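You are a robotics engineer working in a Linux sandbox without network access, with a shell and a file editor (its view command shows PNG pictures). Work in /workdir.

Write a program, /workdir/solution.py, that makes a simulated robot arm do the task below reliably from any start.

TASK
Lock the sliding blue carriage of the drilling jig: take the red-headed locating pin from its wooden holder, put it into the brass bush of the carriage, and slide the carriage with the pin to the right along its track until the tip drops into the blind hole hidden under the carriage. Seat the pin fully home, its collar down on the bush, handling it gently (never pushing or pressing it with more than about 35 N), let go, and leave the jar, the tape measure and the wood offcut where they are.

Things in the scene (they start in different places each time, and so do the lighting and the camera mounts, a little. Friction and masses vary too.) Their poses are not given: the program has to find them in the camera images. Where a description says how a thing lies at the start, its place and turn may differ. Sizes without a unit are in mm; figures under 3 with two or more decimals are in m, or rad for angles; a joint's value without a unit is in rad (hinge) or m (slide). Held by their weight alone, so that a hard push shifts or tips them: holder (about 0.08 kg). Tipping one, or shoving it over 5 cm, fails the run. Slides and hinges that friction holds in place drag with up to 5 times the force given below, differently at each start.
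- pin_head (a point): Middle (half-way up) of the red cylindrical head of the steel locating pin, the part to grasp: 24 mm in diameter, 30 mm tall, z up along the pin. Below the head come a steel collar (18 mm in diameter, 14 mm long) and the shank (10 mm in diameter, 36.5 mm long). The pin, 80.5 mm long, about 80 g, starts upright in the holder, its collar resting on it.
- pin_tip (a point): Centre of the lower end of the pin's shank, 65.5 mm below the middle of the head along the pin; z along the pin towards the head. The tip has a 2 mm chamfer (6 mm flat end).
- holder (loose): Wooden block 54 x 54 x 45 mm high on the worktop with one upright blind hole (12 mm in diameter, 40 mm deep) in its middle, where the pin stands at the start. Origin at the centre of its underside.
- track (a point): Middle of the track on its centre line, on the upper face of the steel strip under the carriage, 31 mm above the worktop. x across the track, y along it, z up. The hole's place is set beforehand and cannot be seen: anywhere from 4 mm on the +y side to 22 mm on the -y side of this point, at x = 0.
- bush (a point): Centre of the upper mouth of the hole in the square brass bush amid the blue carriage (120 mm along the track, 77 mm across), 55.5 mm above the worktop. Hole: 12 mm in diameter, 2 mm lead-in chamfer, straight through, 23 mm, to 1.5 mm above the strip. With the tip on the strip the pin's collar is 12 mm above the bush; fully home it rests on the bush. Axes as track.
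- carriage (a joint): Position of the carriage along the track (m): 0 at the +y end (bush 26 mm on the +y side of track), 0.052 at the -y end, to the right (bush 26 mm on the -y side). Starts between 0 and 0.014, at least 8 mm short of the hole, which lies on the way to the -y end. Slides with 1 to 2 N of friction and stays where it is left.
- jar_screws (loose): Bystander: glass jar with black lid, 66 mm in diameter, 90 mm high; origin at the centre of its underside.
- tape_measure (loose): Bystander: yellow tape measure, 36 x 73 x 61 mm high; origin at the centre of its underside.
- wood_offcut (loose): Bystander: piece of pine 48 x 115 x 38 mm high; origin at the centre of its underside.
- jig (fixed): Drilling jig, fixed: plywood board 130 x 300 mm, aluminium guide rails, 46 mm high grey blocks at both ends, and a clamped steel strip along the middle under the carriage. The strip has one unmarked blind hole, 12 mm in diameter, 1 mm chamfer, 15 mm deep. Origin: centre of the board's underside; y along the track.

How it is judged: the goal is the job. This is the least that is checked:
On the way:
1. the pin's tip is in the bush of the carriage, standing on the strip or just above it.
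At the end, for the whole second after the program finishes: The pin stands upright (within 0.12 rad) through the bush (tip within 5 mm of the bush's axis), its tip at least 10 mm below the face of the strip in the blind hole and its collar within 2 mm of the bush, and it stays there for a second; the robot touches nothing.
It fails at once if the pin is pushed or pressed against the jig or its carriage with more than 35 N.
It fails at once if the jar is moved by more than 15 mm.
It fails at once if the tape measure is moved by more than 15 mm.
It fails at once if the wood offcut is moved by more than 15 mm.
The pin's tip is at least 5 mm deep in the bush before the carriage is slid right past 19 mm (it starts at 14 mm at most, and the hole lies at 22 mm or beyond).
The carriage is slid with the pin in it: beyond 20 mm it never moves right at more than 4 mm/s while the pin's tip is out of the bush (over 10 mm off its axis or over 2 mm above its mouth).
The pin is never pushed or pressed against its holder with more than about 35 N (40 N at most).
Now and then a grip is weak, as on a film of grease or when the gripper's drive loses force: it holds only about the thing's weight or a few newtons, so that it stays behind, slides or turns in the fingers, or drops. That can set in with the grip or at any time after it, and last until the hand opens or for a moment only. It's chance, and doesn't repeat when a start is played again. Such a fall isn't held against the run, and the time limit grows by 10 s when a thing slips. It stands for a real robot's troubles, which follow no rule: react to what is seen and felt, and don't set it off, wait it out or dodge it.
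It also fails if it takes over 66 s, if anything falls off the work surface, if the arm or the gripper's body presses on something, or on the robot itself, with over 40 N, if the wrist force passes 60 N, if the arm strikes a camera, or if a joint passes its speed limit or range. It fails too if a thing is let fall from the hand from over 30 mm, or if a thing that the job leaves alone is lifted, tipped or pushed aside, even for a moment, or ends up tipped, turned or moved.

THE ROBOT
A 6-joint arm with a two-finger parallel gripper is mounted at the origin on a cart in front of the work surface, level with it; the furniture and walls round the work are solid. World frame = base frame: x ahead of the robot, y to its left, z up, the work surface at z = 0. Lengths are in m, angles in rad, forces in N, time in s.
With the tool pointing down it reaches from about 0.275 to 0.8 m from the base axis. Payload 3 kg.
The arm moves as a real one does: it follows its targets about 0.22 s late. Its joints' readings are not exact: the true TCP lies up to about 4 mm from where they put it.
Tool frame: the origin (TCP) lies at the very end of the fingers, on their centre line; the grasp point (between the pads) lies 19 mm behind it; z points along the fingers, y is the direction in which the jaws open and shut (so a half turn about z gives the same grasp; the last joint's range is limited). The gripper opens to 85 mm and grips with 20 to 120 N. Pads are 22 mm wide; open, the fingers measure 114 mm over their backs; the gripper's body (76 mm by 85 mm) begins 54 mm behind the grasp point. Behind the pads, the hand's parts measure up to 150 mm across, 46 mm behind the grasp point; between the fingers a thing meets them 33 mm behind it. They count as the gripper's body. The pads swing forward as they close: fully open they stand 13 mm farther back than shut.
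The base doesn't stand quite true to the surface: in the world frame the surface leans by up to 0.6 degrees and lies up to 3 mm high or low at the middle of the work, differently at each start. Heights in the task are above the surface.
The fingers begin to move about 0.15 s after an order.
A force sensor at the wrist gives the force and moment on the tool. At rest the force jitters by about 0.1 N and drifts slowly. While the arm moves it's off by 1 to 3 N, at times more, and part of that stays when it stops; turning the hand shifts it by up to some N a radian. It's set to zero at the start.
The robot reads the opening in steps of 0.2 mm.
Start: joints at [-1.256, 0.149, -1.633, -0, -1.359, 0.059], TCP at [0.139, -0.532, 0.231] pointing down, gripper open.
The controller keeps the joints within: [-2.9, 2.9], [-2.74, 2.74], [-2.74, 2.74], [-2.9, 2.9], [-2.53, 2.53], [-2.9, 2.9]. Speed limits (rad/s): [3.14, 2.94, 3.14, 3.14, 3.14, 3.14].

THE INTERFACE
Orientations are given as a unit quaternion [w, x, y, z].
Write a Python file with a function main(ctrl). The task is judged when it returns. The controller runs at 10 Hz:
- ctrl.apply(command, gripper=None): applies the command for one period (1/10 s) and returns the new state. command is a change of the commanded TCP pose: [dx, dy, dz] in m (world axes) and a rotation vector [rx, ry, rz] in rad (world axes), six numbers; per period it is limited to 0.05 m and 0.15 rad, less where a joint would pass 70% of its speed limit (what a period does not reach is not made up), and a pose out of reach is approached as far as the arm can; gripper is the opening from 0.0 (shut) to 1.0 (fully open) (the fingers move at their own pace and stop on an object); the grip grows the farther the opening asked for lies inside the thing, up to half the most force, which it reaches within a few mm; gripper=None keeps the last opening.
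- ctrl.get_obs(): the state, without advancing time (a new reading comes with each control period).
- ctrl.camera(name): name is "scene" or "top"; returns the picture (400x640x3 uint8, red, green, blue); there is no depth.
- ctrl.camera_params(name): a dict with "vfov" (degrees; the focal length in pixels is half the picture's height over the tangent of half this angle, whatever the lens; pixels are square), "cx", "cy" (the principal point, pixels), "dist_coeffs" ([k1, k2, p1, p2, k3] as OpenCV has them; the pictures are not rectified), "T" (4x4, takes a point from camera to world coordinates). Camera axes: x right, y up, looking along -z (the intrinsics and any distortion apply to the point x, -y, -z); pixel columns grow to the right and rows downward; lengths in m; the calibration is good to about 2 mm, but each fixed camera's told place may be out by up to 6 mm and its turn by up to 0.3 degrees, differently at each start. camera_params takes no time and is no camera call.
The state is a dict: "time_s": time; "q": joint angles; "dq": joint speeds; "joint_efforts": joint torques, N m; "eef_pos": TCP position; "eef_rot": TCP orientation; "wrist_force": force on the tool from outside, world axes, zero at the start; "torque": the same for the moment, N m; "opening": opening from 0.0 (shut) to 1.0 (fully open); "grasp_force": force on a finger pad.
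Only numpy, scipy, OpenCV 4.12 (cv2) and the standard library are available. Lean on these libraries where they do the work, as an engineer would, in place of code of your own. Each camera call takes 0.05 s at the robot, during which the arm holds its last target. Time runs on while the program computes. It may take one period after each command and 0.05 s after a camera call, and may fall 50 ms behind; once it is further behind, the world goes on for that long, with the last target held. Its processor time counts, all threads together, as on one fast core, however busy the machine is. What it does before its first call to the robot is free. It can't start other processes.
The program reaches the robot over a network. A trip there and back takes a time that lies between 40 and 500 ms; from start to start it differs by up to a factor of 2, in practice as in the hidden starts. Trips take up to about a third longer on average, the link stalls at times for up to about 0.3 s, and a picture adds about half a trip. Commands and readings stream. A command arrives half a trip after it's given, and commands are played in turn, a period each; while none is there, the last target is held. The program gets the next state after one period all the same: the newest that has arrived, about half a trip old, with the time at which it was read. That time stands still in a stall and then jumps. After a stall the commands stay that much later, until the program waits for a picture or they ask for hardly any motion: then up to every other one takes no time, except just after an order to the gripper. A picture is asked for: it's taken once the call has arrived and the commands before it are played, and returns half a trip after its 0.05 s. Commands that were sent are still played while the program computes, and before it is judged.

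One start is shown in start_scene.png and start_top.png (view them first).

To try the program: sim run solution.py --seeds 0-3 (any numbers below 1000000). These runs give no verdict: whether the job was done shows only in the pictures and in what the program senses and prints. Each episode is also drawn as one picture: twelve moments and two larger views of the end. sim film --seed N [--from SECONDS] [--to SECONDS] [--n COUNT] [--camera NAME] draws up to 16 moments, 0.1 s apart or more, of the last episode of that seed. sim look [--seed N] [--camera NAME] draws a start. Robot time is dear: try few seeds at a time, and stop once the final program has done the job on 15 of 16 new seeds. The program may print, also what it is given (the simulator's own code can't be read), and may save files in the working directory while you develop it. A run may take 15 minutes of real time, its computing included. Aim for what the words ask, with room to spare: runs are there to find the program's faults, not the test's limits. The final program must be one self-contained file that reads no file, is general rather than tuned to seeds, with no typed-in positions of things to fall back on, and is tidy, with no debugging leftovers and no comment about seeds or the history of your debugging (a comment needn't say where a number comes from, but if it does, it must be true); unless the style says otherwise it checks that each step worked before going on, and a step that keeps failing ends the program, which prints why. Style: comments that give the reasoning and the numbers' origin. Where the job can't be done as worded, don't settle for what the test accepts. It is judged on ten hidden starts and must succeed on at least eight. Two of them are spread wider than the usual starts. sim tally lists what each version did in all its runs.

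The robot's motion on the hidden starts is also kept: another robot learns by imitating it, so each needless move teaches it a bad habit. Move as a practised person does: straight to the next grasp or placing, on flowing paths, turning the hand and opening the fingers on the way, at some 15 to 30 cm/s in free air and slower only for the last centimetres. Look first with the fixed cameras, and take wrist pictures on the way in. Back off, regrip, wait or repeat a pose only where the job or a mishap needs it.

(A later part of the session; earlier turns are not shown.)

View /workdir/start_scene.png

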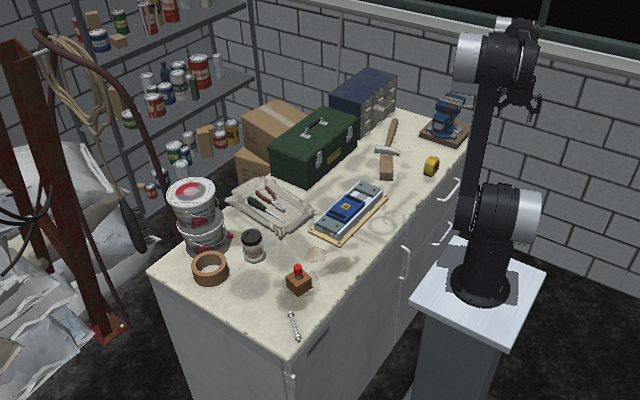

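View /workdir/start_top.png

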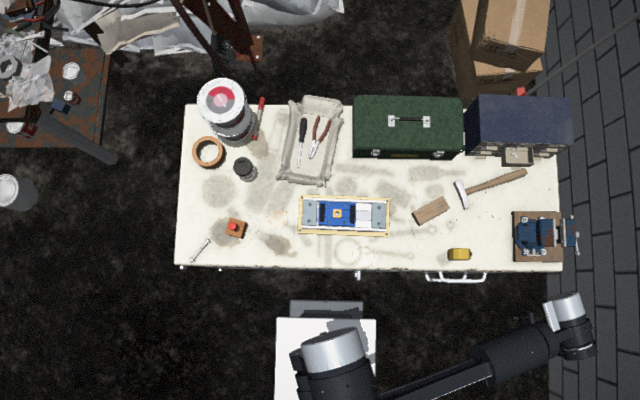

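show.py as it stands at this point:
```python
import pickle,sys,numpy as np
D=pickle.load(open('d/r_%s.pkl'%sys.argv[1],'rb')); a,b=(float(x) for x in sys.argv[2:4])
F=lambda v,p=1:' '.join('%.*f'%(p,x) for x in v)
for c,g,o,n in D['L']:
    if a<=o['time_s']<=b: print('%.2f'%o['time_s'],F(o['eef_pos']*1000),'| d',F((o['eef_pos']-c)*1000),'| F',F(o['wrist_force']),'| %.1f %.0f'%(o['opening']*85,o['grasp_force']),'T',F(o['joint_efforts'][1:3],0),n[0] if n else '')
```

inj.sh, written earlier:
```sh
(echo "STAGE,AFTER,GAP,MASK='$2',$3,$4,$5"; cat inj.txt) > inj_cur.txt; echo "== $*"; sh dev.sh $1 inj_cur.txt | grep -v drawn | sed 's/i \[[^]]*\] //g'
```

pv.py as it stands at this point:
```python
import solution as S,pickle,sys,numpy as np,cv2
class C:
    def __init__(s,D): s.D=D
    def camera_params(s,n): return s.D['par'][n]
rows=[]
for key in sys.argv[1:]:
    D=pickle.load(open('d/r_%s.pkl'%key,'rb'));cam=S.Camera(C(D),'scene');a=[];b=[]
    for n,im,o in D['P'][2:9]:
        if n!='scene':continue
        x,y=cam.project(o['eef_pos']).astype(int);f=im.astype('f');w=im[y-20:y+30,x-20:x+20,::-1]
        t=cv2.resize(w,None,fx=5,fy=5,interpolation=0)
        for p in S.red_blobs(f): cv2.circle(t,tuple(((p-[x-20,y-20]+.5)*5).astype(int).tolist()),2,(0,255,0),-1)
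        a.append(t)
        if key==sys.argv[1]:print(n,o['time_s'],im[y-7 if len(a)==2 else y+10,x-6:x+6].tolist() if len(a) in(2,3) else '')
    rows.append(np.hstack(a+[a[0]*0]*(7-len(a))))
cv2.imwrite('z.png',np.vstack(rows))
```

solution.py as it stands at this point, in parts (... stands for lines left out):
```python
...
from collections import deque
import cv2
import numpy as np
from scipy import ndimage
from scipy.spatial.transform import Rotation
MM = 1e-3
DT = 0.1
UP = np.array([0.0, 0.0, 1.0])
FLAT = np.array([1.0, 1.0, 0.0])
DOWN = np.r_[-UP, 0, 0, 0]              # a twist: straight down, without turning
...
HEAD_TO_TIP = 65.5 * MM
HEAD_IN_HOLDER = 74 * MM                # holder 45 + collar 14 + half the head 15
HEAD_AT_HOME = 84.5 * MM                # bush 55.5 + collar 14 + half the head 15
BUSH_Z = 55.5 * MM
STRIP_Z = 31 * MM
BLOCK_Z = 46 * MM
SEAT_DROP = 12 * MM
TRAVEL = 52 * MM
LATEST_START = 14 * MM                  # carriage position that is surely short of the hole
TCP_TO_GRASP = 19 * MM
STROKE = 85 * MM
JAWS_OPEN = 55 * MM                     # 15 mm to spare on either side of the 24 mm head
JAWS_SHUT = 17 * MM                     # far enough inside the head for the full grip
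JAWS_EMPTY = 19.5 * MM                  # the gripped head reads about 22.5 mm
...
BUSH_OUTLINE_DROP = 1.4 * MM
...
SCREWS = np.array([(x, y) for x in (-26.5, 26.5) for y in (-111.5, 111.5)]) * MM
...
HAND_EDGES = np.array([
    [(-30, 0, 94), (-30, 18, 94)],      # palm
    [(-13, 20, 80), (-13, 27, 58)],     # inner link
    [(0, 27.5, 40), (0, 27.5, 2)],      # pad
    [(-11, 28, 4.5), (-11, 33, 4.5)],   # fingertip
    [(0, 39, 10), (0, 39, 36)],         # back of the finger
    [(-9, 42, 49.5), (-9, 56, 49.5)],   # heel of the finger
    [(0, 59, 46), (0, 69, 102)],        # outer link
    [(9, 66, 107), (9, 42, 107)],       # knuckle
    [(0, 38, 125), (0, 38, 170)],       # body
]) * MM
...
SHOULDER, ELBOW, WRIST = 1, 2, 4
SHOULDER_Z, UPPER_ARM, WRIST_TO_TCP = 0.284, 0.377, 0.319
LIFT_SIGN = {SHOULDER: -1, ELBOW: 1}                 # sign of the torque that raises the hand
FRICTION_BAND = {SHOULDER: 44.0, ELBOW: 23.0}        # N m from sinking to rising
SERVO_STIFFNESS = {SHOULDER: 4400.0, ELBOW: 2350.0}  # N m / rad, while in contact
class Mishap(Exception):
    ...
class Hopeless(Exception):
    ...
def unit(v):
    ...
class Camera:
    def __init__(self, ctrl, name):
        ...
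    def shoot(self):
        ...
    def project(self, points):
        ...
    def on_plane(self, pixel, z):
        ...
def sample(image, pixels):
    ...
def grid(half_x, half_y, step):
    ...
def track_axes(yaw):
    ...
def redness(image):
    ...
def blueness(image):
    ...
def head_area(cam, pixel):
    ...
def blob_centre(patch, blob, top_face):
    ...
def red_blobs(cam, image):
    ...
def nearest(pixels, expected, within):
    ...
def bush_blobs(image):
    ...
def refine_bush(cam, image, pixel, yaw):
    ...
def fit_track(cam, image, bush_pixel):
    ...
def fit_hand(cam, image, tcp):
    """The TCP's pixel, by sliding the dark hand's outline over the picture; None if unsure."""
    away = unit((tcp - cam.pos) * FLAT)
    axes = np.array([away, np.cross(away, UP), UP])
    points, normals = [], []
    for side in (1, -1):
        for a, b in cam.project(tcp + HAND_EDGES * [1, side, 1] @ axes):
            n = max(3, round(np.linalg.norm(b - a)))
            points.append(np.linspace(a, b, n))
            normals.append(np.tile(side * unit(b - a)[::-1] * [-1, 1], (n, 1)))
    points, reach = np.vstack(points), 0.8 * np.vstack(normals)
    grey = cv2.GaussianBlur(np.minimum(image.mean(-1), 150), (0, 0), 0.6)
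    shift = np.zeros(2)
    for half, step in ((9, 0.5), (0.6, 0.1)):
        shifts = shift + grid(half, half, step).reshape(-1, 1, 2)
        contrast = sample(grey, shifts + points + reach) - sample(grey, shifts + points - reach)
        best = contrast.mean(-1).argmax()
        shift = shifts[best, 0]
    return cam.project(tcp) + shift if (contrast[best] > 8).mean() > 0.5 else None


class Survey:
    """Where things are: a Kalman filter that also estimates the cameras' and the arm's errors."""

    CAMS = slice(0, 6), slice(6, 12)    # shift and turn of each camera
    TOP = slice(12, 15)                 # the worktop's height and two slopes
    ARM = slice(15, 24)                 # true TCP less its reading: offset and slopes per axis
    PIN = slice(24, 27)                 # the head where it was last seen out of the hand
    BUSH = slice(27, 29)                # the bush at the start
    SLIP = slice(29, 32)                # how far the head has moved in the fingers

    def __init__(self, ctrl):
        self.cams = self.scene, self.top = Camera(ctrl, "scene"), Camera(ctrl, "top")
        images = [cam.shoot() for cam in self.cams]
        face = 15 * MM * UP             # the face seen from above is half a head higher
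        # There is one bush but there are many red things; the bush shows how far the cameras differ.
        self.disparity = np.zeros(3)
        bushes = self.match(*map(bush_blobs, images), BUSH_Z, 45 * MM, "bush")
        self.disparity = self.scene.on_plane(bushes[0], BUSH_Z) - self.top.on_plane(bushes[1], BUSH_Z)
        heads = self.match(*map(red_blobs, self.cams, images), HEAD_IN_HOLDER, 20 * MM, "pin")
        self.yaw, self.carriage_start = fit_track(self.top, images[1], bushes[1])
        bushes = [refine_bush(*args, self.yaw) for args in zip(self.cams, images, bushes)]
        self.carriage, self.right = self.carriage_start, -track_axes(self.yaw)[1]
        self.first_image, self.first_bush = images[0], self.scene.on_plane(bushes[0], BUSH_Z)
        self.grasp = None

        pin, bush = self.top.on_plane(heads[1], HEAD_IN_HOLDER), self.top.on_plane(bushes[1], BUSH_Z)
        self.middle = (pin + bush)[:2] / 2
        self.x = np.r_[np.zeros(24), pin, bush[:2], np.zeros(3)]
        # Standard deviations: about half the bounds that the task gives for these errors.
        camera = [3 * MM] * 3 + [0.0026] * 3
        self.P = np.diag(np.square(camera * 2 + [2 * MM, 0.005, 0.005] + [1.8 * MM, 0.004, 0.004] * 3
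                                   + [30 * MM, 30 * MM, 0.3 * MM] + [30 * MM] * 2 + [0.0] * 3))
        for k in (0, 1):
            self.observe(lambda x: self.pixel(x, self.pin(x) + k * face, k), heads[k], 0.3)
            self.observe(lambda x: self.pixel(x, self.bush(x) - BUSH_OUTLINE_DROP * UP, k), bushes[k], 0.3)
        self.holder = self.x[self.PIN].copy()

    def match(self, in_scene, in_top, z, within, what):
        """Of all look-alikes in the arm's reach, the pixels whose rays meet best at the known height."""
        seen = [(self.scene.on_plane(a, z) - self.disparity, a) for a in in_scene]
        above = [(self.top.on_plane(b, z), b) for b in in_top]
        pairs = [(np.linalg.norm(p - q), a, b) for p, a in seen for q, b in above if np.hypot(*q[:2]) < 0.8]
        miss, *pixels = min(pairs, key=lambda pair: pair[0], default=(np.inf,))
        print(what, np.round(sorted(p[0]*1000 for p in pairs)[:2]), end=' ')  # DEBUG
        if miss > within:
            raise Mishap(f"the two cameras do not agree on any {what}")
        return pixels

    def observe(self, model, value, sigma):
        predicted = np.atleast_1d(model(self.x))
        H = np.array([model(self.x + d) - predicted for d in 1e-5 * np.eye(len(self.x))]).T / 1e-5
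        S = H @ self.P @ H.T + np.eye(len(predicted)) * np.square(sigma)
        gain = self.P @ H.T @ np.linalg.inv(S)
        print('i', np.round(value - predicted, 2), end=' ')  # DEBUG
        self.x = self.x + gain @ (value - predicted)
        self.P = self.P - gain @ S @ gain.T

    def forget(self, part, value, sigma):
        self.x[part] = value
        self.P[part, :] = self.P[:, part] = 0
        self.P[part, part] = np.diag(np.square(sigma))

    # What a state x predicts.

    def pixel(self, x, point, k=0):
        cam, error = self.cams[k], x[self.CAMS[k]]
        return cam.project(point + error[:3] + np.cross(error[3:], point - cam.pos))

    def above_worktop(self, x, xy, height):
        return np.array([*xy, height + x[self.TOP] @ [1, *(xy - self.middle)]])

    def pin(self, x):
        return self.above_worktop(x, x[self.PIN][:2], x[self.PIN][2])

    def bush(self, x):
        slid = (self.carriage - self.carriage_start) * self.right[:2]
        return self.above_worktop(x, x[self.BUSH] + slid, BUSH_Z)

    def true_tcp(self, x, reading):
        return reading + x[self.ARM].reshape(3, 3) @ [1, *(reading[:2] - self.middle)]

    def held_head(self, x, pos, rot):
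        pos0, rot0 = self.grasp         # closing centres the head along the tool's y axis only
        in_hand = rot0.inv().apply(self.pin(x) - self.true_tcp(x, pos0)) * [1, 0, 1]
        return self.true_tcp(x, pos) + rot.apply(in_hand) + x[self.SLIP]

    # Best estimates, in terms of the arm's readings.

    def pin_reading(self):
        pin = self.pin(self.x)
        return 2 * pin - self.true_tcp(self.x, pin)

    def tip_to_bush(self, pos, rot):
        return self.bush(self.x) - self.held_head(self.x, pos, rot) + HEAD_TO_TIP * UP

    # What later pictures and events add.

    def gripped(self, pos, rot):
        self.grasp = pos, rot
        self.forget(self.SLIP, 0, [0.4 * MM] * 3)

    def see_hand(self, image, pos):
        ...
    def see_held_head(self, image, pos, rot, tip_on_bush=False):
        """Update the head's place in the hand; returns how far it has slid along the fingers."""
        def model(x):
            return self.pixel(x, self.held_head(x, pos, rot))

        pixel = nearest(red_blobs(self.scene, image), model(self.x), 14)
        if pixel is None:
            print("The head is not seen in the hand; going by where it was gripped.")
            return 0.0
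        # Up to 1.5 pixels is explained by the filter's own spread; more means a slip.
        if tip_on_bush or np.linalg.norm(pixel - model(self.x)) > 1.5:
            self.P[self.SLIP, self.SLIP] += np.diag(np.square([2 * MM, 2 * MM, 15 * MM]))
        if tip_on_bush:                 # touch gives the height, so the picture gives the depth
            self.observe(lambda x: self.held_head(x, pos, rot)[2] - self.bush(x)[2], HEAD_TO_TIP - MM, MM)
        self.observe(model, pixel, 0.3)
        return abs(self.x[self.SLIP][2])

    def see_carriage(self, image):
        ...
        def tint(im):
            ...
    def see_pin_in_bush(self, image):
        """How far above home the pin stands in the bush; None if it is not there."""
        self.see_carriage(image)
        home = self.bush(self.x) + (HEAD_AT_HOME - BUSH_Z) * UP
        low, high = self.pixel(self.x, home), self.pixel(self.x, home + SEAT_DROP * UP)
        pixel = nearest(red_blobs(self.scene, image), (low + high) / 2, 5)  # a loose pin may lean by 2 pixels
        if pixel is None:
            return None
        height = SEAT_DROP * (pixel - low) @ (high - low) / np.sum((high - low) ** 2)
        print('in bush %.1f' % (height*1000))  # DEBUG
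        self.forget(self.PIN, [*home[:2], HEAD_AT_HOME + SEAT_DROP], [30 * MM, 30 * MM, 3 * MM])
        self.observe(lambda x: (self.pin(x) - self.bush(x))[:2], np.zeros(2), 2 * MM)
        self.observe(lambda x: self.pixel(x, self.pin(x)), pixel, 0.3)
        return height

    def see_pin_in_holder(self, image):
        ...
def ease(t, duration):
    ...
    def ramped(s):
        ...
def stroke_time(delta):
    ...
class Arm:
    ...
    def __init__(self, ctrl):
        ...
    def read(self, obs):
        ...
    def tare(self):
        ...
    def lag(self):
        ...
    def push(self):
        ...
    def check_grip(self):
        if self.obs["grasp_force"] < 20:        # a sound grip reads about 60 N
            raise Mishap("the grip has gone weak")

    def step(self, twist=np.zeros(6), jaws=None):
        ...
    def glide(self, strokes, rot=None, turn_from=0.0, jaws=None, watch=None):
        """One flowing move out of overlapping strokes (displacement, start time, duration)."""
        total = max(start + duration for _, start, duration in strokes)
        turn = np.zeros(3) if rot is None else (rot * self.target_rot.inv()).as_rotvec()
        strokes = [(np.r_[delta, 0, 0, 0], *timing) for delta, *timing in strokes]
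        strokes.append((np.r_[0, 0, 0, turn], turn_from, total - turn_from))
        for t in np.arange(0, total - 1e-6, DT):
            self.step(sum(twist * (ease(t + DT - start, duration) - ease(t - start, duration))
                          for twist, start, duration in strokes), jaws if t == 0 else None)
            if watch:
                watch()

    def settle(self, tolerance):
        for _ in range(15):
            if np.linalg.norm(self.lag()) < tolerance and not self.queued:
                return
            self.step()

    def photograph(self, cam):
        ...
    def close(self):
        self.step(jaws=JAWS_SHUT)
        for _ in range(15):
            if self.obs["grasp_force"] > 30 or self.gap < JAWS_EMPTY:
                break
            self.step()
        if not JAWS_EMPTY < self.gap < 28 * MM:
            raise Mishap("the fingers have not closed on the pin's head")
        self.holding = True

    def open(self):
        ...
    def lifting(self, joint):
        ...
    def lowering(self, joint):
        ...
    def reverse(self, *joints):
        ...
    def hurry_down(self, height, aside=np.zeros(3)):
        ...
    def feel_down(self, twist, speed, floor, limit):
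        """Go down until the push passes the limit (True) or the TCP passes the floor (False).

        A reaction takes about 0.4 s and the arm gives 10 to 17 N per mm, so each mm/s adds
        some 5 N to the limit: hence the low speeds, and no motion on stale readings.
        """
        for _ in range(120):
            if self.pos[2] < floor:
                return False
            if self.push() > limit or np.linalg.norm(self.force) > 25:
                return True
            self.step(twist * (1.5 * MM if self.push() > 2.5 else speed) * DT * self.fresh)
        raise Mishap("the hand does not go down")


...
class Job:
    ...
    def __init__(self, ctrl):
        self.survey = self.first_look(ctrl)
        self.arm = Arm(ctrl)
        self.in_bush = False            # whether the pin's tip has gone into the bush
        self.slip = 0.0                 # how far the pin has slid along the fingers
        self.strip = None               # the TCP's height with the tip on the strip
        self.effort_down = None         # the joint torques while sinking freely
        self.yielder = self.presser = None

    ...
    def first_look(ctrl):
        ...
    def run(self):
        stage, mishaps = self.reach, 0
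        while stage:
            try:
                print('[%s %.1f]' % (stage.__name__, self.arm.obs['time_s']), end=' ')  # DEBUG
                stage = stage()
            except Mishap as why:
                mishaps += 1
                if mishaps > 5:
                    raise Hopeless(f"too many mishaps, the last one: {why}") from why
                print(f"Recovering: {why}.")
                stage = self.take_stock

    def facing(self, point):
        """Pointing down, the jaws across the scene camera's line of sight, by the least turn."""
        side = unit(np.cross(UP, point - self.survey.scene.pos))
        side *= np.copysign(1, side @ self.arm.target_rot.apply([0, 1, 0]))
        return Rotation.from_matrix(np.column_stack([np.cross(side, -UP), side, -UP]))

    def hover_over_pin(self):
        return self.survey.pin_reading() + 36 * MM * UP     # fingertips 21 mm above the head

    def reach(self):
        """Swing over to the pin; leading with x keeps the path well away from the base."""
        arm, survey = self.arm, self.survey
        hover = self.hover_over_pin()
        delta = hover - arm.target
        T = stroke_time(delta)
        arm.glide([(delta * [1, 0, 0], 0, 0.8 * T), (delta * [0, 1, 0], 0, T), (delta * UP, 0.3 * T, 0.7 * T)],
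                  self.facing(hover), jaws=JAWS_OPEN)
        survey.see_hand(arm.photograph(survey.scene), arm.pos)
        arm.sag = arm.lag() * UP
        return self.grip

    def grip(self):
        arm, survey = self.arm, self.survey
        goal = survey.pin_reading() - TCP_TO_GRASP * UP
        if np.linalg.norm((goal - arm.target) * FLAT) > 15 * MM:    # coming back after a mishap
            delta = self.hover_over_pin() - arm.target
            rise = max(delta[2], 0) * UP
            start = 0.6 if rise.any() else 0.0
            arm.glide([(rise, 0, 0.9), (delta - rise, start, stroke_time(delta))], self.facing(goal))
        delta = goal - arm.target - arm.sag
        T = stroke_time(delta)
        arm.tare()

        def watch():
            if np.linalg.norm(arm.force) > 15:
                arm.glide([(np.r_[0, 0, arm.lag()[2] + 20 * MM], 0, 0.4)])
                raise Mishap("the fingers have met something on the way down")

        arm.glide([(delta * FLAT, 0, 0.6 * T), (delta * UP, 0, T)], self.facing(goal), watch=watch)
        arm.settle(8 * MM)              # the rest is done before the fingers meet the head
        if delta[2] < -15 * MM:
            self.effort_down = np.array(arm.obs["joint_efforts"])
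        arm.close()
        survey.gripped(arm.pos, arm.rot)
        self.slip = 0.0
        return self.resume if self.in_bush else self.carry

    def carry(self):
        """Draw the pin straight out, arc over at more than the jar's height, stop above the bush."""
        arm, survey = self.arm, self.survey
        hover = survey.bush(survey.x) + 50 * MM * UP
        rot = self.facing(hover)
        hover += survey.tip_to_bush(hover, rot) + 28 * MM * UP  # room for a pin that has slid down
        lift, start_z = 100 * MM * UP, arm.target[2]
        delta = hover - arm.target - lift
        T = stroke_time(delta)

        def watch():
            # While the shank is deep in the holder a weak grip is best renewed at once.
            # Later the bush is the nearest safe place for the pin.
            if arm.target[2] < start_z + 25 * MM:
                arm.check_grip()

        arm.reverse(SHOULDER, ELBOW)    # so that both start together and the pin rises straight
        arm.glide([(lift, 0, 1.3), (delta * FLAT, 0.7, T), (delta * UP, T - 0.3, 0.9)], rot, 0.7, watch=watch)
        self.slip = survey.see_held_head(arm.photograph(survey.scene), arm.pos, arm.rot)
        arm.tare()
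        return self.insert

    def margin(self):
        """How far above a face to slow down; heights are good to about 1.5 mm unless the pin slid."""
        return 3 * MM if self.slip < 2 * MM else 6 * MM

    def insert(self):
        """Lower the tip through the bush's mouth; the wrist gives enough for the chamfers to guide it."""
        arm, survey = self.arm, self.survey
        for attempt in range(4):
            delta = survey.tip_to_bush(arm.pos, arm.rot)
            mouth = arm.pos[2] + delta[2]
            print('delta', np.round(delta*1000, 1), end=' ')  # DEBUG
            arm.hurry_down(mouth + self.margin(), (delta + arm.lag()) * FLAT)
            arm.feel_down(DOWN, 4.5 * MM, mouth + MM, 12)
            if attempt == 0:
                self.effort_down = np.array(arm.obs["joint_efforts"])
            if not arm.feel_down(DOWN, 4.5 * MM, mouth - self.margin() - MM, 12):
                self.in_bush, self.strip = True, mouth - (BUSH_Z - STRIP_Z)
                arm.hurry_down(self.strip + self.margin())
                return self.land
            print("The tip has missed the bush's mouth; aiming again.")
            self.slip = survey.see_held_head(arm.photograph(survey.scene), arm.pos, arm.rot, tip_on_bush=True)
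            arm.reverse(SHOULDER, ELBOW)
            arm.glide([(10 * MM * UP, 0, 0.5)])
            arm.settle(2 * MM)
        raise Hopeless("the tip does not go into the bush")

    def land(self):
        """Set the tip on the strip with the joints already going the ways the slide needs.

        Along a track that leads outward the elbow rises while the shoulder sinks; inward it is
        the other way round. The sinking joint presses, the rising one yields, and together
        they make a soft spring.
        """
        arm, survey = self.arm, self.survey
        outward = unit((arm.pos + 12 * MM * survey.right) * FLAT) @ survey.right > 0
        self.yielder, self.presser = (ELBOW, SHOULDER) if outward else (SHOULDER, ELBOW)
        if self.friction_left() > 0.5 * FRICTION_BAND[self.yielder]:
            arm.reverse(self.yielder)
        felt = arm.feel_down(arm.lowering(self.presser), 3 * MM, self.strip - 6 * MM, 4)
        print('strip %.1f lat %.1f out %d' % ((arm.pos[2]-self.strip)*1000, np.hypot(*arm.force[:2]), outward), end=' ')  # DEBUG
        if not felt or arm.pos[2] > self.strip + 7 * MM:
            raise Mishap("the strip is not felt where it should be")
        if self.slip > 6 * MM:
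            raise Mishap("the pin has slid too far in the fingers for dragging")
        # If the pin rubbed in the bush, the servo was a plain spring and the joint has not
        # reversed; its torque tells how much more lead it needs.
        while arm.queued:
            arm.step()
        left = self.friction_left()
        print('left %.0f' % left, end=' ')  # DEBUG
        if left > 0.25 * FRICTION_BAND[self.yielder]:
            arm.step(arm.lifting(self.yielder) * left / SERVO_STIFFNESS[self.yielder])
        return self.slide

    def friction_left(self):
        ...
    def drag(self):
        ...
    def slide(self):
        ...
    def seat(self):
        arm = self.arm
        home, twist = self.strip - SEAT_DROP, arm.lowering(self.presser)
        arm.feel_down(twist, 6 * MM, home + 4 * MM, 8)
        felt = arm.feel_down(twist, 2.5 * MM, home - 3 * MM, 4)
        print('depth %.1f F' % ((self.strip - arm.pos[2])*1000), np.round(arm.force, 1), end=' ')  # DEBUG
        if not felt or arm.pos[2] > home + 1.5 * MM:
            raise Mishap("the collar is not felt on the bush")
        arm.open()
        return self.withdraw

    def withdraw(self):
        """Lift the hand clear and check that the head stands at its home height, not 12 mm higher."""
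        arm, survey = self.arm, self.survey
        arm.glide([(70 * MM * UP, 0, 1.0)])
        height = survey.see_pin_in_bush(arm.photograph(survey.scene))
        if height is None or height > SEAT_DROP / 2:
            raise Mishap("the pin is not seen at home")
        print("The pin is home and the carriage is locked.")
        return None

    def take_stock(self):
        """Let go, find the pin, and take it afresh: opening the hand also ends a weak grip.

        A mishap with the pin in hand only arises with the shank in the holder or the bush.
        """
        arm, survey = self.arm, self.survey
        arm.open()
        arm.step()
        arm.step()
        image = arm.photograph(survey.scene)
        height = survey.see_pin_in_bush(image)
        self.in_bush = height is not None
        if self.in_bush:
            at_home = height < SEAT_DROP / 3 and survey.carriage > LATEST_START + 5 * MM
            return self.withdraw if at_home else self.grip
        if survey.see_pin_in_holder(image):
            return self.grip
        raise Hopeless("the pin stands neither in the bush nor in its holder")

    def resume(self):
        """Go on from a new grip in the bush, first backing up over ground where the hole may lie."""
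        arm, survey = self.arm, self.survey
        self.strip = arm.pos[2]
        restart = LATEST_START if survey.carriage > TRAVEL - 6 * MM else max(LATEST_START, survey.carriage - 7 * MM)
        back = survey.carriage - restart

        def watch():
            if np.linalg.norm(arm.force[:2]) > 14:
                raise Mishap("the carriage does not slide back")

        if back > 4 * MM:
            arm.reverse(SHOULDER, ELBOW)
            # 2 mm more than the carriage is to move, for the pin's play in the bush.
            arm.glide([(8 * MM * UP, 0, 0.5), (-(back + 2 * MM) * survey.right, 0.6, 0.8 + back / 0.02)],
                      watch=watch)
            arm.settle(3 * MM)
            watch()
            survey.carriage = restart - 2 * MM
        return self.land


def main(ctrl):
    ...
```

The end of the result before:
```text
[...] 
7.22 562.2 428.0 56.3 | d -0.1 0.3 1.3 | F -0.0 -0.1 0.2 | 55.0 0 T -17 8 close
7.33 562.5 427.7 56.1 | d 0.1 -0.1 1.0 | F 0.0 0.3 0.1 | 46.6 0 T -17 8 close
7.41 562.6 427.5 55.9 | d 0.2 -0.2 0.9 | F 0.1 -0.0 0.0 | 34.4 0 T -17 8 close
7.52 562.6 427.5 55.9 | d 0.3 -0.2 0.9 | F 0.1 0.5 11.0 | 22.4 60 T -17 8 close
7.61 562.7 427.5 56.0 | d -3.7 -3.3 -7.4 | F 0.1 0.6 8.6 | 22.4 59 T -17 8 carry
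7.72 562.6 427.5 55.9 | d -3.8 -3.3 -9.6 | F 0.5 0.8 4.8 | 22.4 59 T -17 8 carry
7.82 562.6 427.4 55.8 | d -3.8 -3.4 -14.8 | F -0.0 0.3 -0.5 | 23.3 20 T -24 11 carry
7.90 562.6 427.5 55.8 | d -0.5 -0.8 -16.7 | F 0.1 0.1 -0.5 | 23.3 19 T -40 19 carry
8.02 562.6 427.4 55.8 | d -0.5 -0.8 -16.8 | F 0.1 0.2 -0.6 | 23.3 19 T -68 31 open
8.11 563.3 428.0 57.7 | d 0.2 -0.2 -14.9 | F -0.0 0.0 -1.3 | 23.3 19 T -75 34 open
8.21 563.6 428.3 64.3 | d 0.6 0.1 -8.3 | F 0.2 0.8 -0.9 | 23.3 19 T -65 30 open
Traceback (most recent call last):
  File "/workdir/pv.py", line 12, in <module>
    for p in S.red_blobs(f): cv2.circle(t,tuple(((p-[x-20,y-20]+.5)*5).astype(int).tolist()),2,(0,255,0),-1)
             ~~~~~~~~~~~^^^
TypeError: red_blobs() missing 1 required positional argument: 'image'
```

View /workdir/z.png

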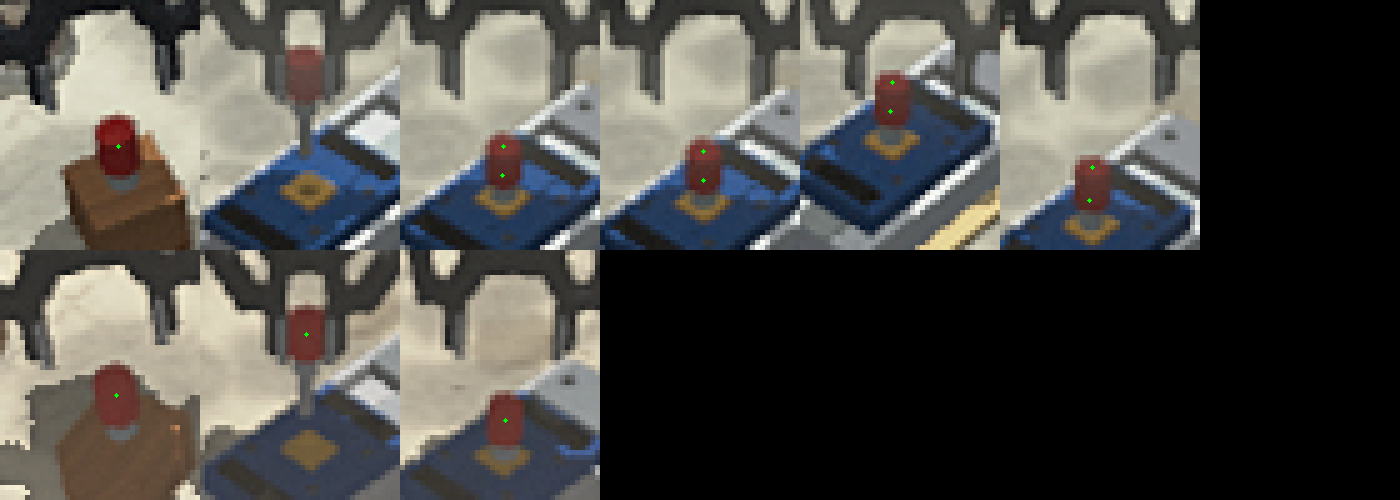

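```bash
cd /workdir; sed -i 's/S.red_blobs(f)/S.red_blobs(cam,f)/' pv.py; python3 - <<'E'
s=open('solution.py').read()
def rep(a,b,n=1):
    global s
    assert s.count(a)==n,(a,s.count(a))
    s=s.replace(a,b)
def cut(a,b,new):
    global s
    i=s.index(a);j=s.index(b,i);s=s[:i]+new+s[j:]
cut("    def pin_reading(self):","    def tip_to_bush(",'''    def standing_head(self, in_bush):
        """The head's middle, with the pin in its holder or upright on the strip."""
        head = self.bush(self.x) + (STRIP_Z + HEAD_TO_TIP - BUSH_Z) * UP if in_bush else self.pin(self.x)
        return 2 * head - self.true_tcp(self.x, head)

''')
cut("        self.forget(self.PIN, [*home[:2]","        return height\n","")
rep('''        """Update the head's place in the hand; returns how far it has slid along the fingers."""''','''        """Update the head's place in the hand; False if the head is not seen there."""''')
rep('''            print("The head is not seen in the hand; going by where it was gripped.")
            return 0.0
''',"            return False\n")
rep("        return abs(self.x[self.SLIP][2])\n","        return True\n")
rep("    # What later pictures and events add.",'''    def slip(self):
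        """How far the pin has slid along the fingers since it was gripped."""
        return abs(self.x[self.SLIP][2])

    # What later pictures and events add.''')
rep("        self.slip = 0.0                 # how far the pin has slid along the fingers\n","")
rep("        self.slip = 0.0\n","")
rep('''        self.slip = survey.see_held_head(arm.photograph(survey.scene), arm.pos, arm.rot)
''','''        image = arm.photograph(survey.scene)
        if not survey.see_held_head(image, arm.pos, arm.rot):
            if survey.see_pin_in_holder(image):
                raise Mishap("the pin has stayed behind")
            print("The head is felt but not seen in the hand; going by where it was gripped.")
''')
rep("self.slip = survey.see_held_head(","survey.see_held_head(")
rep("self.slip < 2","self.survey.slip() < 2");rep("self.slip > 6","survey.slip() > 6")
rep('''self.obs["grasp_force"] < 20: ''','''self.obs["grasp_force"] < 35: ''')
cut("        for _ in range(15):\n            if self.obs[\"grasp_force\"] > 30","        if not JAWS_EMPTY",'''        for _ in range(15):
            gap = self.gap
            self.step()
            if self.obs["grasp_force"] > 45 or (self.fresh and gap < 25 * MM):
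                break
''')
cut("        total = max(start + duration","        for t in np.arange(0, total",'''        turn = np.zeros(3) if rot is None else (rot * self.target_rot.inv()).as_rotvec()
        # A turn peaks at twice its mean rate; this keeps it under the 1.5 rad/s that is allowed.
        total = max(turn_from + np.linalg.norm(turn) / 0.65, *(start + T for _, start, T in strokes))
        strokes = [(np.r_[delta, 0, 0, 0], *timing) for delta, *timing in strokes]
        strokes.append((np.r_[0, 0, 0, turn], turn_from, total - turn_from))
''')
cut("    def facing(self","    def reach(",'''    def jaws_along(self, side):
        """Pointing down with the jaws closing along this direction, by the least turn."""
        side = side * np.copysign(1, side @ self.arm.target_rot.apply([0, 1, 0]))
        return Rotation.from_matrix(np.column_stack([np.cross(side, -UP), side, -UP]))

    def facing(self, point):
        """The jaws across the scene camera's line of sight, so that it sees the head between them."""
        return self.jaws_along(unit(np.cross(UP, point - self.survey.scene.pos)))

    def hover_over_pin(self):
        return self.survey.standing_head(self.in_bush) + 36 * MM * UP   # fingertips 21 mm above it

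''')
rep('''        goal = survey.pin_reading() - TCP_TO_GRASP * UP
''','''        goal = survey.standing_head(self.in_bush) - TCP_TO_GRASP * UP
        # A pin let go in the bush leans along the track; pads closing that way set it upright.
        rot = self.jaws_along(survey.right) if self.in_bush else self.facing(goal)
''')
rep("stroke_time(delta))], self.facing(goal))","stroke_time(delta))], rot, start)")
rep("(delta * UP, 0, T)], self.facing(goal), watch","(delta * UP, 0, T)], rot, watch")
rep("if np.linalg.norm((goal - arm.target) * FLAT) > 15 * MM:    # coming back after a mishap","if np.linalg.norm((goal - arm.target) * FLAT) > 12 * MM:    # coming back after a mishap")
rep("arm.glide([(70 * MM * UP, 0, 1.0)])","arm.glide([(70 * MM * UP, 0, 1.0)], self.facing(arm.pos), 0.3)")
rep('''        arm.open()
        arm.step()
        arm.step()
''','''        arm.open()
        arm.glide([(np.zeros(3), 0, 0.2)], self.facing(arm.pos))
''')
rep("mishaps > 5","mishaps > 7")
cut("        restart = LATEST_START if","        return self.land\n\n\ndef main",'''        restart = LATEST_START if survey.carriage > TRAVEL - 3 * MM else survey.carriage - 8 * MM

        def watch():
            if np.linalg.norm(arm.force[:2]) > 15:
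                raise Mishap("the carriage does not slide back")

        if survey.carriage > LATEST_START + 3 * MM:
            # 4 mm more than the carriage is to move, for the pin's play and the arm's give.
            back, before = survey.carriage - restart + 4 * MM, arm.pos
            arm.reverse(SHOULDER, ELBOW)
            arm.glide([(6 * MM * UP, 0, 0.5), (-back * survey.right, 0.6, 0.5 + back / 0.025)], watch=watch)
            for _ in range(3):          # the arm follows some 0.3 s late
                arm.step()
                watch()
            survey.carriage += (arm.pos - before) @ survey.right
''')
open('solution.py','w').write(s)
E
python3 - <<'E'
import pickle,glob
for f in glob.glob('/workdir/d/r_*.pkl'):
    L=pickle.load(open(f,'rb'))['L']
    w=[round(r[2]['time_s'],1) for r in L if r[2]['grasp_force']<50 and any(k in r[3] for k in('carry','insert','land','drag','seat','slide')) and 'open' not in r[3]]
    if w: print(f[-9:],w[:3],len(w))
E
sh inj.sh 8 drag 25 23.6 1; sh inj.sh 13 drag 16 23.6 0; sh inj.sh 15 insert 10 23.85 1; sh inj.sh 16 seat 3 23.8 1;  python3 pv.py 1928b 8438c 85a76 eafb0 >/dev/null
```

View /workdir/z.png

```text
f120c.pkl [7.2, 13.7, 13.8] 124
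4cc36.pkl [7.3] 1
0c706.pkl [17.9] 1
ee73c.pkl [7.8] 1
1928b.pkl [17.5, 17.6, 17.6] 38
a56e2.pkl [6.8, 6.9, 7.0] 105
93ecd.pkl [8.6, 8.7] 2
55db6.pkl [7.8, 7.9, 10.7] 3
78c86.pkl [7.1, 7.2, 7.3] 9
== 8 drag 25 23.6 1
seed 8: ran (54.43 s, 0.07 s of it while the program computed)
  peaks (forces smoothed over 0.04 s; joint_speed as a share of its limit): {'wrist_N': 20.85, 'joint_speed': 0.37}
  printed:
    bush [10.] pin [  2. 304.] [reach 0.4] [grip 5.0] [carry 6.7] Recovering: the grip has gone weak.
    [take_stock 6.9] carriage 0.4 0.5 1.00
    [grip 7.8] [carry 8.8] [insert 11.5] delta [ -0.7  -0.8 -30.5] [land 15.1] strip -0.6 lat 0.7 out 1 left 1 [slide 17.0] <INJ 19.4> probe 19.8 at 19.9 Recovering: the tip is caught on the hole's far rim.
    [take_stock 20.8] carriage 24.1 18.0 0.98
    in bush 16.4
    [grip 21.7] [resume 24.1] [land 26.0] strip -6.1 lat 4.7 out 1 Recovering: the strip is not felt where it should be.
    [take_stock 30.8] carriage 6.7 19.0 0.98
    in bush 8.1
    [grip 33.0] [resume 37.1] [land 39.0] strip 0.1 lat 6.9 out 1 left 0 [slide 42.7] probe 41.3 at 47.5 [seat 48.4] depth 11.4 F [-6.8  5.3 12.7] [withdraw 50.6] carriage 44.4 44.0 0.96
    in bush 2.4
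    The pin is home and the carriage is locked.
    LOG 1928b
1 run
== 13 drag 16 23.6 0
seed 13: ran (30.43 s, 0.12 s of it while the program computed)
  peaks (forces smoothed over 0.04 s; joint_speed as a share of its limit): {'wrist_N': 29.76, 'joint_speed': 0.37}
  printed:
    bush [8.] pin [  4. 261.] [reach 0.5] [grip 5.3] [carry 7.0] [insert 10.3] delta [ -0.2   0.4 -30.9] [land 13.9] strip -1.1 lat 1.1 out 0 left 15 [slide 16.2] <INJ 17.6> Recovering: the grip has gone weak.
    [take_stock 18.1] carriage 16.3 16.0 0.98
    in bush 14.4
    [grip 19.2] [resume 21.1] [land 21.1] strip -0.0 lat 1.0 out 0 left -2 [slide 22.3] probe 22.6 at 24.0 [seat 24.9] depth 11.4 F [-1.2 22.3 12.6] [withdraw 27.1] carriage 24.1 22.5 0.98
    in bush 1.7
    The pin is home and the carriage is locked.
    LOG 8438c
1 run
== 15 insert 10 23.85 1
seed 15: ran (30.18 s, 0.12 s of it while the program computed)
  peaks (forces smoothed over 0.04 s; joint_speed as a share of its limit): {'wrist_N': 20.74, 'joint_speed': 0.36}
  printed:
    bush [10.] pin [  8. 308.] [reach 0.3] [grip 4.7] [carry 6.2] [insert 9.5] delta [ -0.4  -0.4 -29.4] <INJ 10.4> [land 13.2] strip -6.1 lat 0.5 out 0 Recovering: the strip is not felt where it should be.
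    [take_stock 17.0] carriage 11.4 11.5 0.99
    in bush 9.8
    [grip 17.8] [resume 19.6] [land 19.6] strip -0.1 lat 8.8 out 0 left -7 [slide 21.0] probe 27.2 at 23.6 [seat 24.5] depth 12.0 F [-7.5  4.8 11.6] [withdraw 27.0] carriage 30.5 27.5 0.97
    in bush -0.4
    The pin is home and the carriage is locked.
    LOG 85a76
1 run
== 16 seat 3 23.8 1
seed 16: ran (26.59 s, 0.05 s of it while the program computed)
  peaks (forces smoothed over 0.04 s; joint_speed as a share of its limit): {'wrist_N': 19.47, 'joint_speed': 0.23}
  printed:
    bush [14.] pin [  5. 169.] [reach 0.4] [grip 5.2] [carry 6.9] [insert 10.0] delta [ -1.1  -1.6 -29.1] [land 13.6] strip 0.0 lat 0.9 out 0 left 20 [slide 15.4] probe 34.1 at 19.8 [seat 21.2] <INJ 21.4> depth 11.8 F [-1.  -0.1  5.1] [withdraw 23.6] carriage 39.2 38.0 0.97
    in bush 1.0
    The pin is home and the carriage is locked.
    LOG eafb0
1 run
```

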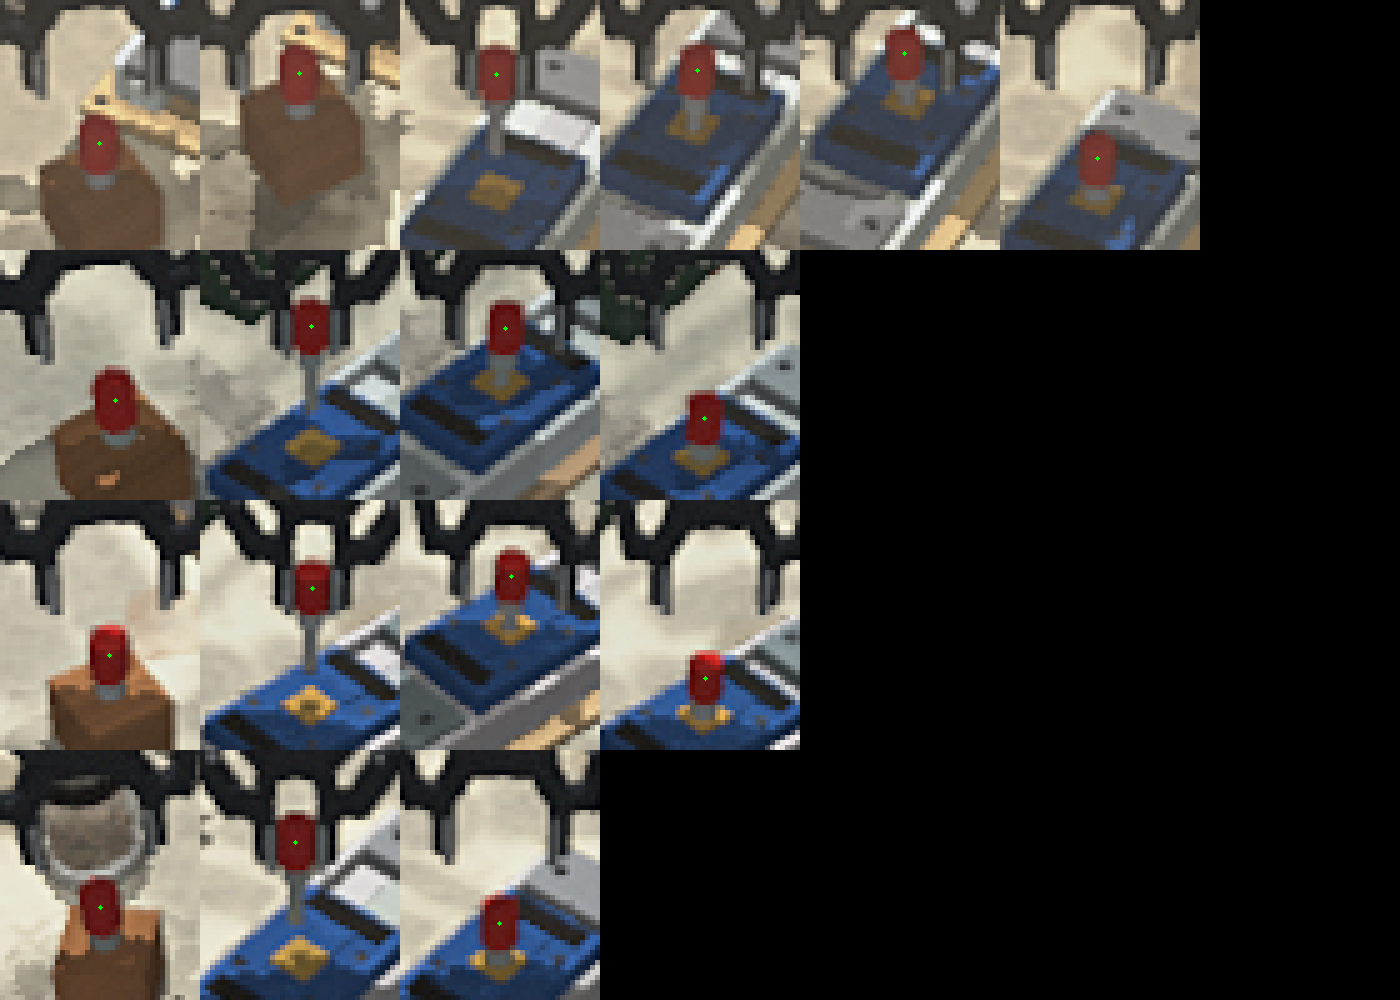

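```bash
cd /workdir; python3 show.py 1928b 23.4 27.2 | awk 'NR%2'; echo; python3 show.py 8438c 22.2 25.4;  echo; python3 show.py 93ecd 8.3 9.1; cat > ov.py <<'E'
import pickle,glob,numpy as np,os,sys
for f in sorted(glob.glob('d/r_*.pkl'),key=os.path.getmtime)[-int(sys.argv[1]):]:
    L=pickle.load(open(f,'rb'))['L'];I=[i for i,r in enumerate(L) if 'drag' in r[3]];Se=[r[2] for r in L if 'seat' in r[3] and 'open' not in r[3]]
    if not I or not Se: continue
    e=I[-1];P=np.array([r[2]['eef_pos'] for r in L])*1000;F=np.array([r[2]['wrist_force'] for r in L])
    print(f[4:9],'fz',' '.join('%4.1f'%v for v in F[e-8:e+3,2]),'| fy drag %.1f seat %.1f %.1f| run-on %.1f'%(F[e-7,1],Se[0]['wrist_force'][1],Se[-3]['wrist_force'][1],P[e-1,1]-Se[0]['eef_pos'][1]*1000),'peak %.0f in'%np.linalg.norm(F,axis=1).max(),L[np.linalg.norm(F,axis=1).argmax()][3])
E
python3 ov.py 20
```

```text
23.41 466.9 54.9 75.7 | d 0.6 -1.3 -0.5 | F 0.6 -0.1 0.1 | 55.0 0 T -43 6 grip
23.61 467.0 54.9 75.9 | d 0.7 -1.3 -0.3 | F 0.5 0.2 -0.1 | 55.0 0 T -45 5 close
23.78 467.2 55.0 76.5 | d 0.8 -1.3 0.3 | F 1.3 0.0 -0.0 | 55.0 0 T -43 6 close
24.01 466.6 55.9 76.5 | d 0.3 -0.4 0.3 | F -1.2 6.4 4.3 | 23.3 28 T -43 7 close
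24.21 466.7 56.1 76.6 | d -5.0 -0.8 -6.0 | F 0.3 5.2 0.6 | 22.4 59 T -42 8 resume
24.39 466.8 56.1 76.9 | d -4.9 -0.8 -9.5 | F 0.2 1.3 -0.4 | 24.0 2 T -49 17 resume
24.59 467.3 56.2 80.7 | d 0.0 -0.2 -2.6 | F 0.4 1.3 -0.8 | 24.0 2 T -43 31 resume
24.80 467.9 56.3 83.7 | d 0.7 -0.1 0.5 | F 0.4 1.2 0.1 | 24.0 2 T -41 29 resume
25.01 467.1 56.2 83.7 | d 0.2 -2.1 0.4 | F 0.9 1.4 0.2 | 24.0 2 T -39 30 resume
25.21 467.0 56.1 83.7 | d 0.6 -6.4 0.4 | F 0.8 1.6 0.1 | 24.0 2 T -38 31 resume
25.40 467.2 58.3 84.1 | d 1.4 -8.3 0.8 | F 1.2 -0.0 -0.3 | 23.8 2 T -38 29 resume
25.60 466.7 63.0 84.2 | d 1.2 -5.2 0.9 | F 1.1 -0.6 -0.1 | 25.4 2 T -38 28 resume
25.79 466.2 66.3 84.2 | d 0.7 -2.0 0.9 | F 1.2 -3.9 0.9 | 27.0 3 T -38 26 resume
26.01 466.1 67.4 84.2 | d 0.6 -0.8 0.9 | F 1.5 -4.1 0.7 | 28.6 2 T -38 25 resume
26.06 466.1 67.5 84.2 | d 0.5 -0.7 1.5 | F 1.4 -4.4 0.8 | 28.6 2 T -38 24 feel_down
26.41 465.9 68.2 84.1 | d 0.3 0.0 1.8 | F 1.5 -4.1 0.6 | 30.2 2 T -34 22 feel_down
26.60 465.9 68.2 84.1 | d 0.4 -0.0 2.4 | F 1.6 -4.1 0.4 | 30.2 2 T -28 21 feel_down
26.80 465.9 68.2 84.1 | d 0.3 -0.0 3.0 | F 1.5 -4.1 0.6 | 30.2 2 T -18 19 feel_down
27.01 465.9 68.2 84.1 | d 0.3 -0.0 3.6 | F 1.4 -4.2 0.6 | 30.2 2 T -2 18 feel_down

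22.26 533.9 49.9 76.7 | d 1.2 -0.3 2.9 | F -1.1 -0.0 5.0 | 22.4 59 T -47 6 feel_down
22.36 533.9 49.9 76.6 | d 1.2 -0.0 2.9 | F -1.1 -0.0 7.7 | 22.4 59 T -46 5 drag
22.45 534.0 49.9 76.5 | d 1.3 0.6 2.9 | F -1.7 -0.2 9.3 | 22.4 59 T -45 4 drag
22.56 534.0 49.9 76.5 | d 1.5 1.5 2.9 | F -2.2 -0.5 11.5 | 22.4 60 T -44 4 drag
22.65 534.0 49.9 76.4 | d 1.6 2.4 2.9 | F -2.7 -1.0 13.2 | 22.4 60 T -43 3 drag
22.76 534.1 49.9 76.4 | d 1.7 3.3 2.9 | F -2.8 -0.7 14.3 | 22.4 60 T -42 3 drag
22.84 534.0 49.9 76.4 | d 1.8 4.1 2.8 | F -2.6 -0.7 14.8 | 22.4 60 T -42 3 drag
22.96 533.9 49.9 76.3 | d 1.8 5.0 2.8 | F -2.4 -0.4 14.8 | 22.4 60 T -42 3 drag
23.05 533.9 49.9 76.4 | d 1.9 5.9 2.8 | F -2.2 -0.2 14.5 | 22.4 60 T -42 2 drag
23.07 533.9 49.9 76.4 | d 2.0 6.8 2.8 | F -1.9 -0.1 14.3 | 22.4 60 T -42 3 drag
23.25 533.7 49.8 76.4 | d 2.0 7.7 2.8 | F -1.7 -0.0 13.8 | 22.4 60 T -42 2 drag
23.36 533.7 49.8 76.4 | d 2.0 8.6 2.8 | F -1.2 0.3 13.3 | 22.4 60 T -42 2 drag
23.44 533.6 49.7 76.4 | d 2.1 9.4 2.8 | F -0.9 1.2 13.1 | 22.4 60 T -42 2 drag
23.56 533.7 49.2 76.4 | d 2.2 9.7 2.8 | F -1.3 5.8 12.6 | 22.4 60 T -42 2 drag
23.66 533.5 48.6 76.3 | d 2.1 10.0 2.7 | F -1.0 5.2 10.9 | 22.4 60 T -43 3 drag
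23.71 533.4 48.1 76.2 | d 2.1 10.4 2.6 | F -0.9 4.8 10.3 | 22.4 60 T -43 3 drag
23.71 533.4 48.1 76.2 | d 2.2 11.3 2.7 | F -0.9 4.8 10.3 | 22.4 60 T -43 3 drag
23.96 532.1 43.5 74.7 | d 0.9 6.7 1.2 | F 0.0 4.9 1.6 | 22.4 59 T -46 6 drag
24.03 531.9 42.8 74.5 | d 0.8 6.0 1.0 | F 1.5 9.9 2.9 | 22.4 60 T -46 5 drag
24.17 532.0 42.4 74.4 | d 0.9 5.6 1.4 | F -0.2 13.5 3.8 | 22.4 60 T -48 3 feel_down
24.24 532.1 42.2 74.4 | d 1.1 5.4 1.8 | F 0.0 14.9 4.1 | 22.4 60 T -49 2 feel_down
24.36 532.1 42.0 74.4 | d 1.1 5.2 2.2 | F 0.4 16.5 4.5 | 22.4 61 T -50 2 feel_down
24.47 532.1 41.9 74.2 | d 1.1 5.1 2.5 | F 0.5 17.1 4.5 | 22.4 61 T -47 4 feel_down
24.55 532.0 41.9 74.0 | d 1.1 5.1 2.8 | F 0.7 17.1 4.8 | 22.4 61 T -45 4 feel_down
24.66 532.0 41.9 73.7 | d 1.0 5.1 2.9 | F 0.8 17.5 4.5 | 22.4 61 T -45 3 feel_down
24.76 532.0 42.0 73.3 | d 1.0 5.2 2.9 | F 0.5 17.7 4.3 | 22.4 61 T -45 3 feel_down
24.86 531.9 42.0 72.8 | d 1.0 5.2 2.9 | F 0.3 18.3 4.3 | 22.4 61 T -45 3 feel_down
24.97 531.9 42.0 72.3 | d 1.0 5.2 3.0 | F 0.5 19.1 4.3 | 22.4 61 T -45 3 feel_down
25.06 531.9 42.1 71.9 | d 1.0 5.3 3.3 | F 0.4 19.2 4.2 | 22.4 61 T -45 3 feel_down
25.16 531.8 42.1 71.5 | d 1.0 5.3 3.4 | F 0.3 19.3 4.7 | 22.4 61 T -45 3 feel_down
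25.27 531.8 42.1 70.9 | d 1.1 5.3 3.5 | F 0.3 19.6 4.8 | 22.4 61 T -45 3 feel_down
25.36 531.8 42.1 70.5 | d 1.1 5.3 3.6 | F 0.3 19.9 4.6 | 22.4 62 T -45 3 feel_down

8.34 478.0 368.8 143.1 | d 6.2 54.3 -11.1 | F 0.2 0.7 -1.6 | 22.4 59 T -66 4 carry
8.44 478.7 360.3 151.9 | d 10.4 70.8 -2.4 | F 0.2 0.3 -1.3 | 22.4 59 T -65 -2 carry
8.53 476.6 345.3 154.0 | d 12.0 83.1 -0.2 | F -0.9 0.2 0.3 | 22.4 59 T -67 3 carry
8.63 473.1 324.9 154.8 | d 12.4 90.3 0.7 | F -0.4 1.5 -1.6 | 23.1 31 T -67 4 carry
8.73 469.0 301.5 155.8 | d 12.2 94.5 2.5 | F -1.0 0.6 -0.6 | 23.6 8 T -65 4 carry
8.82 466.0 278.5 156.2 | d 13.0 99.1 5.5 | F 0.1 -0.4 -1.5 | 22.2 61 T -61 6 carry
8.93 462.2 249.9 156.4 | d 12.8 96.3 9.9 | F 0.3 1.0 -1.3 | 22.2 61 T -56 6 carry
9.04 458.2 220.5 155.7 | d 12.0 89.4 14.3 | F -0.8 -0.9 -2.4 | 22.2 61 T -51 7 carry
a1022 fz 17.0 16.5 16.3 15.6 14.8 13.6 11.7  6.9  2.4  2.5  1.3 | fy drag 8.0 seat 7.1 8.0| run-on 4.4 peak 22 in ['drag', 'slide']
282db fz 15.3 15.5 15.7 15.4 15.1 14.8 13.7 11.6  2.9  2.7  3.1 | fy drag 9.5 seat 5.9 6.0| run-on 4.3 peak 21 in ['drag', 'slide']
79caa fz  8.8  8.9  8.5  8.5  8.2  7.8  7.1  5.9  2.9  2.6 -0.5 | fy drag 5.5 seat 2.8 2.7| run-on 4.3 peak 21 in ['drag', 'slide']
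ee73c fz  9.3  9.5  9.5  9.0  9.3  8.8  8.7  7.3  3.8  4.2  4.4 | fy drag 5.9 seat 3.4 3.0| run-on 4.6 peak 24 in ['drag', 'slide']
93ecd fz 12.9 12.4 12.0 11.7 11.4 11.2 10.2  7.3  0.5  0.5 -2.9 | fy drag 5.0 seat 5.2 6.4| run-on 5.3 peak 24 in ['open', 'seat']
8123b fz 11.3 11.3 11.1 11.0  9.9 12.0 13.4 11.8  1.3  1.5  1.3 | fy drag 5.6 seat 4.0 4.3| run-on 4.8 peak 17 in ['drag', 'slide']
75086 fz 12.2 12.3 12.0 11.9 11.3 10.8  8.7  2.7  3.6  3.3  3.4 | fy drag 8.3 seat 6.7 8.3| run-on 4.1 peak 24 in ['open', 'seat']
55db6 fz 17.0 17.0 16.8 16.7 16.0 14.9 11.1  2.2  1.6  1.5  1.3 | fy drag 5.6 seat 1.6 1.8| run-on 3.5 peak 19 in ['drag', 'slide']
1083b fz 14.4 14.4 14.2 13.6 13.2 12.7 10.4  3.1  2.4  2.1  2.7 | fy drag 8.2 seat 6.3 5.8| run-on 4.1 peak 17 in ['open', 'seat']
4837c fz 10.8 11.0 10.7 10.4 10.4  9.6  8.5  3.0  2.1  2.9  3.2 | fy drag 7.1 seat 4.0 3.8| run-on 3.6 peak 25 in ['drag', 'slide']
4cc36 fz 11.7 11.3 11.5 11.2 11.3 10.4  8.3  2.7  3.4  3.2  3.2 | fy drag 8.4 seat 5.8 7.0| run-on 3.3 peak 22 in ['drag', 'slide']
f120c fz 14.6 12.8 13.1 12.7 12.4 11.2 11.6 11.8 10.6  7.3  4.9 | fy drag 6.1 seat 4.4 5.8| run-on 4.9 peak 21 in ['drag', 'slide']
0c706 fz 11.5 11.6 11.6 11.4 11.1  9.7  9.5  7.3  8.9  8.9  8.0 | fy drag 8.6 seat 8.4 12.2| run-on 3.9 peak 28 in ['drag', 'slide']
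a56e2 fz 10.9 11.1 10.6 10.2  9.5  9.0  8.4  7.1  6.7  9.1  7.4 | fy drag 8.2 seat 4.9 4.0| run-on 5.7 peak 18 in ['drag', 'slide']
1928b fz 17.9 17.8 17.6 17.1 16.7 15.5 10.9  4.5  4.2  3.5  3.5 | fy drag 8.5 seat 5.6 5.9| run-on 3.1 peak 21 in ['drag', 'slide']
8438c fz 13.8 13.3 13.1 12.6 10.9 10.3 10.3  1.6  2.9  3.8  4.1 | fy drag 0.3 seat 19.1 23.0| run-on 1.4 peak 30 in ['open', 'seat']
85a76 fz 10.9 10.8 10.8 11.9 11.1 10.6  8.9  4.1  4.8  4.4  4.7 | fy drag 8.4 seat 5.3 4.7| run-on 3.1 peak 21 in ['open', 'seat']
eafb0 fz 12.2 12.3 12.3 12.3 11.9 11.5 10.4  7.7  0.2 -2.1 -2.6 | fy drag 5.0 seat 5.2 0.4| run-on 5.0 peak 20 in ['drag', 'slide']
```

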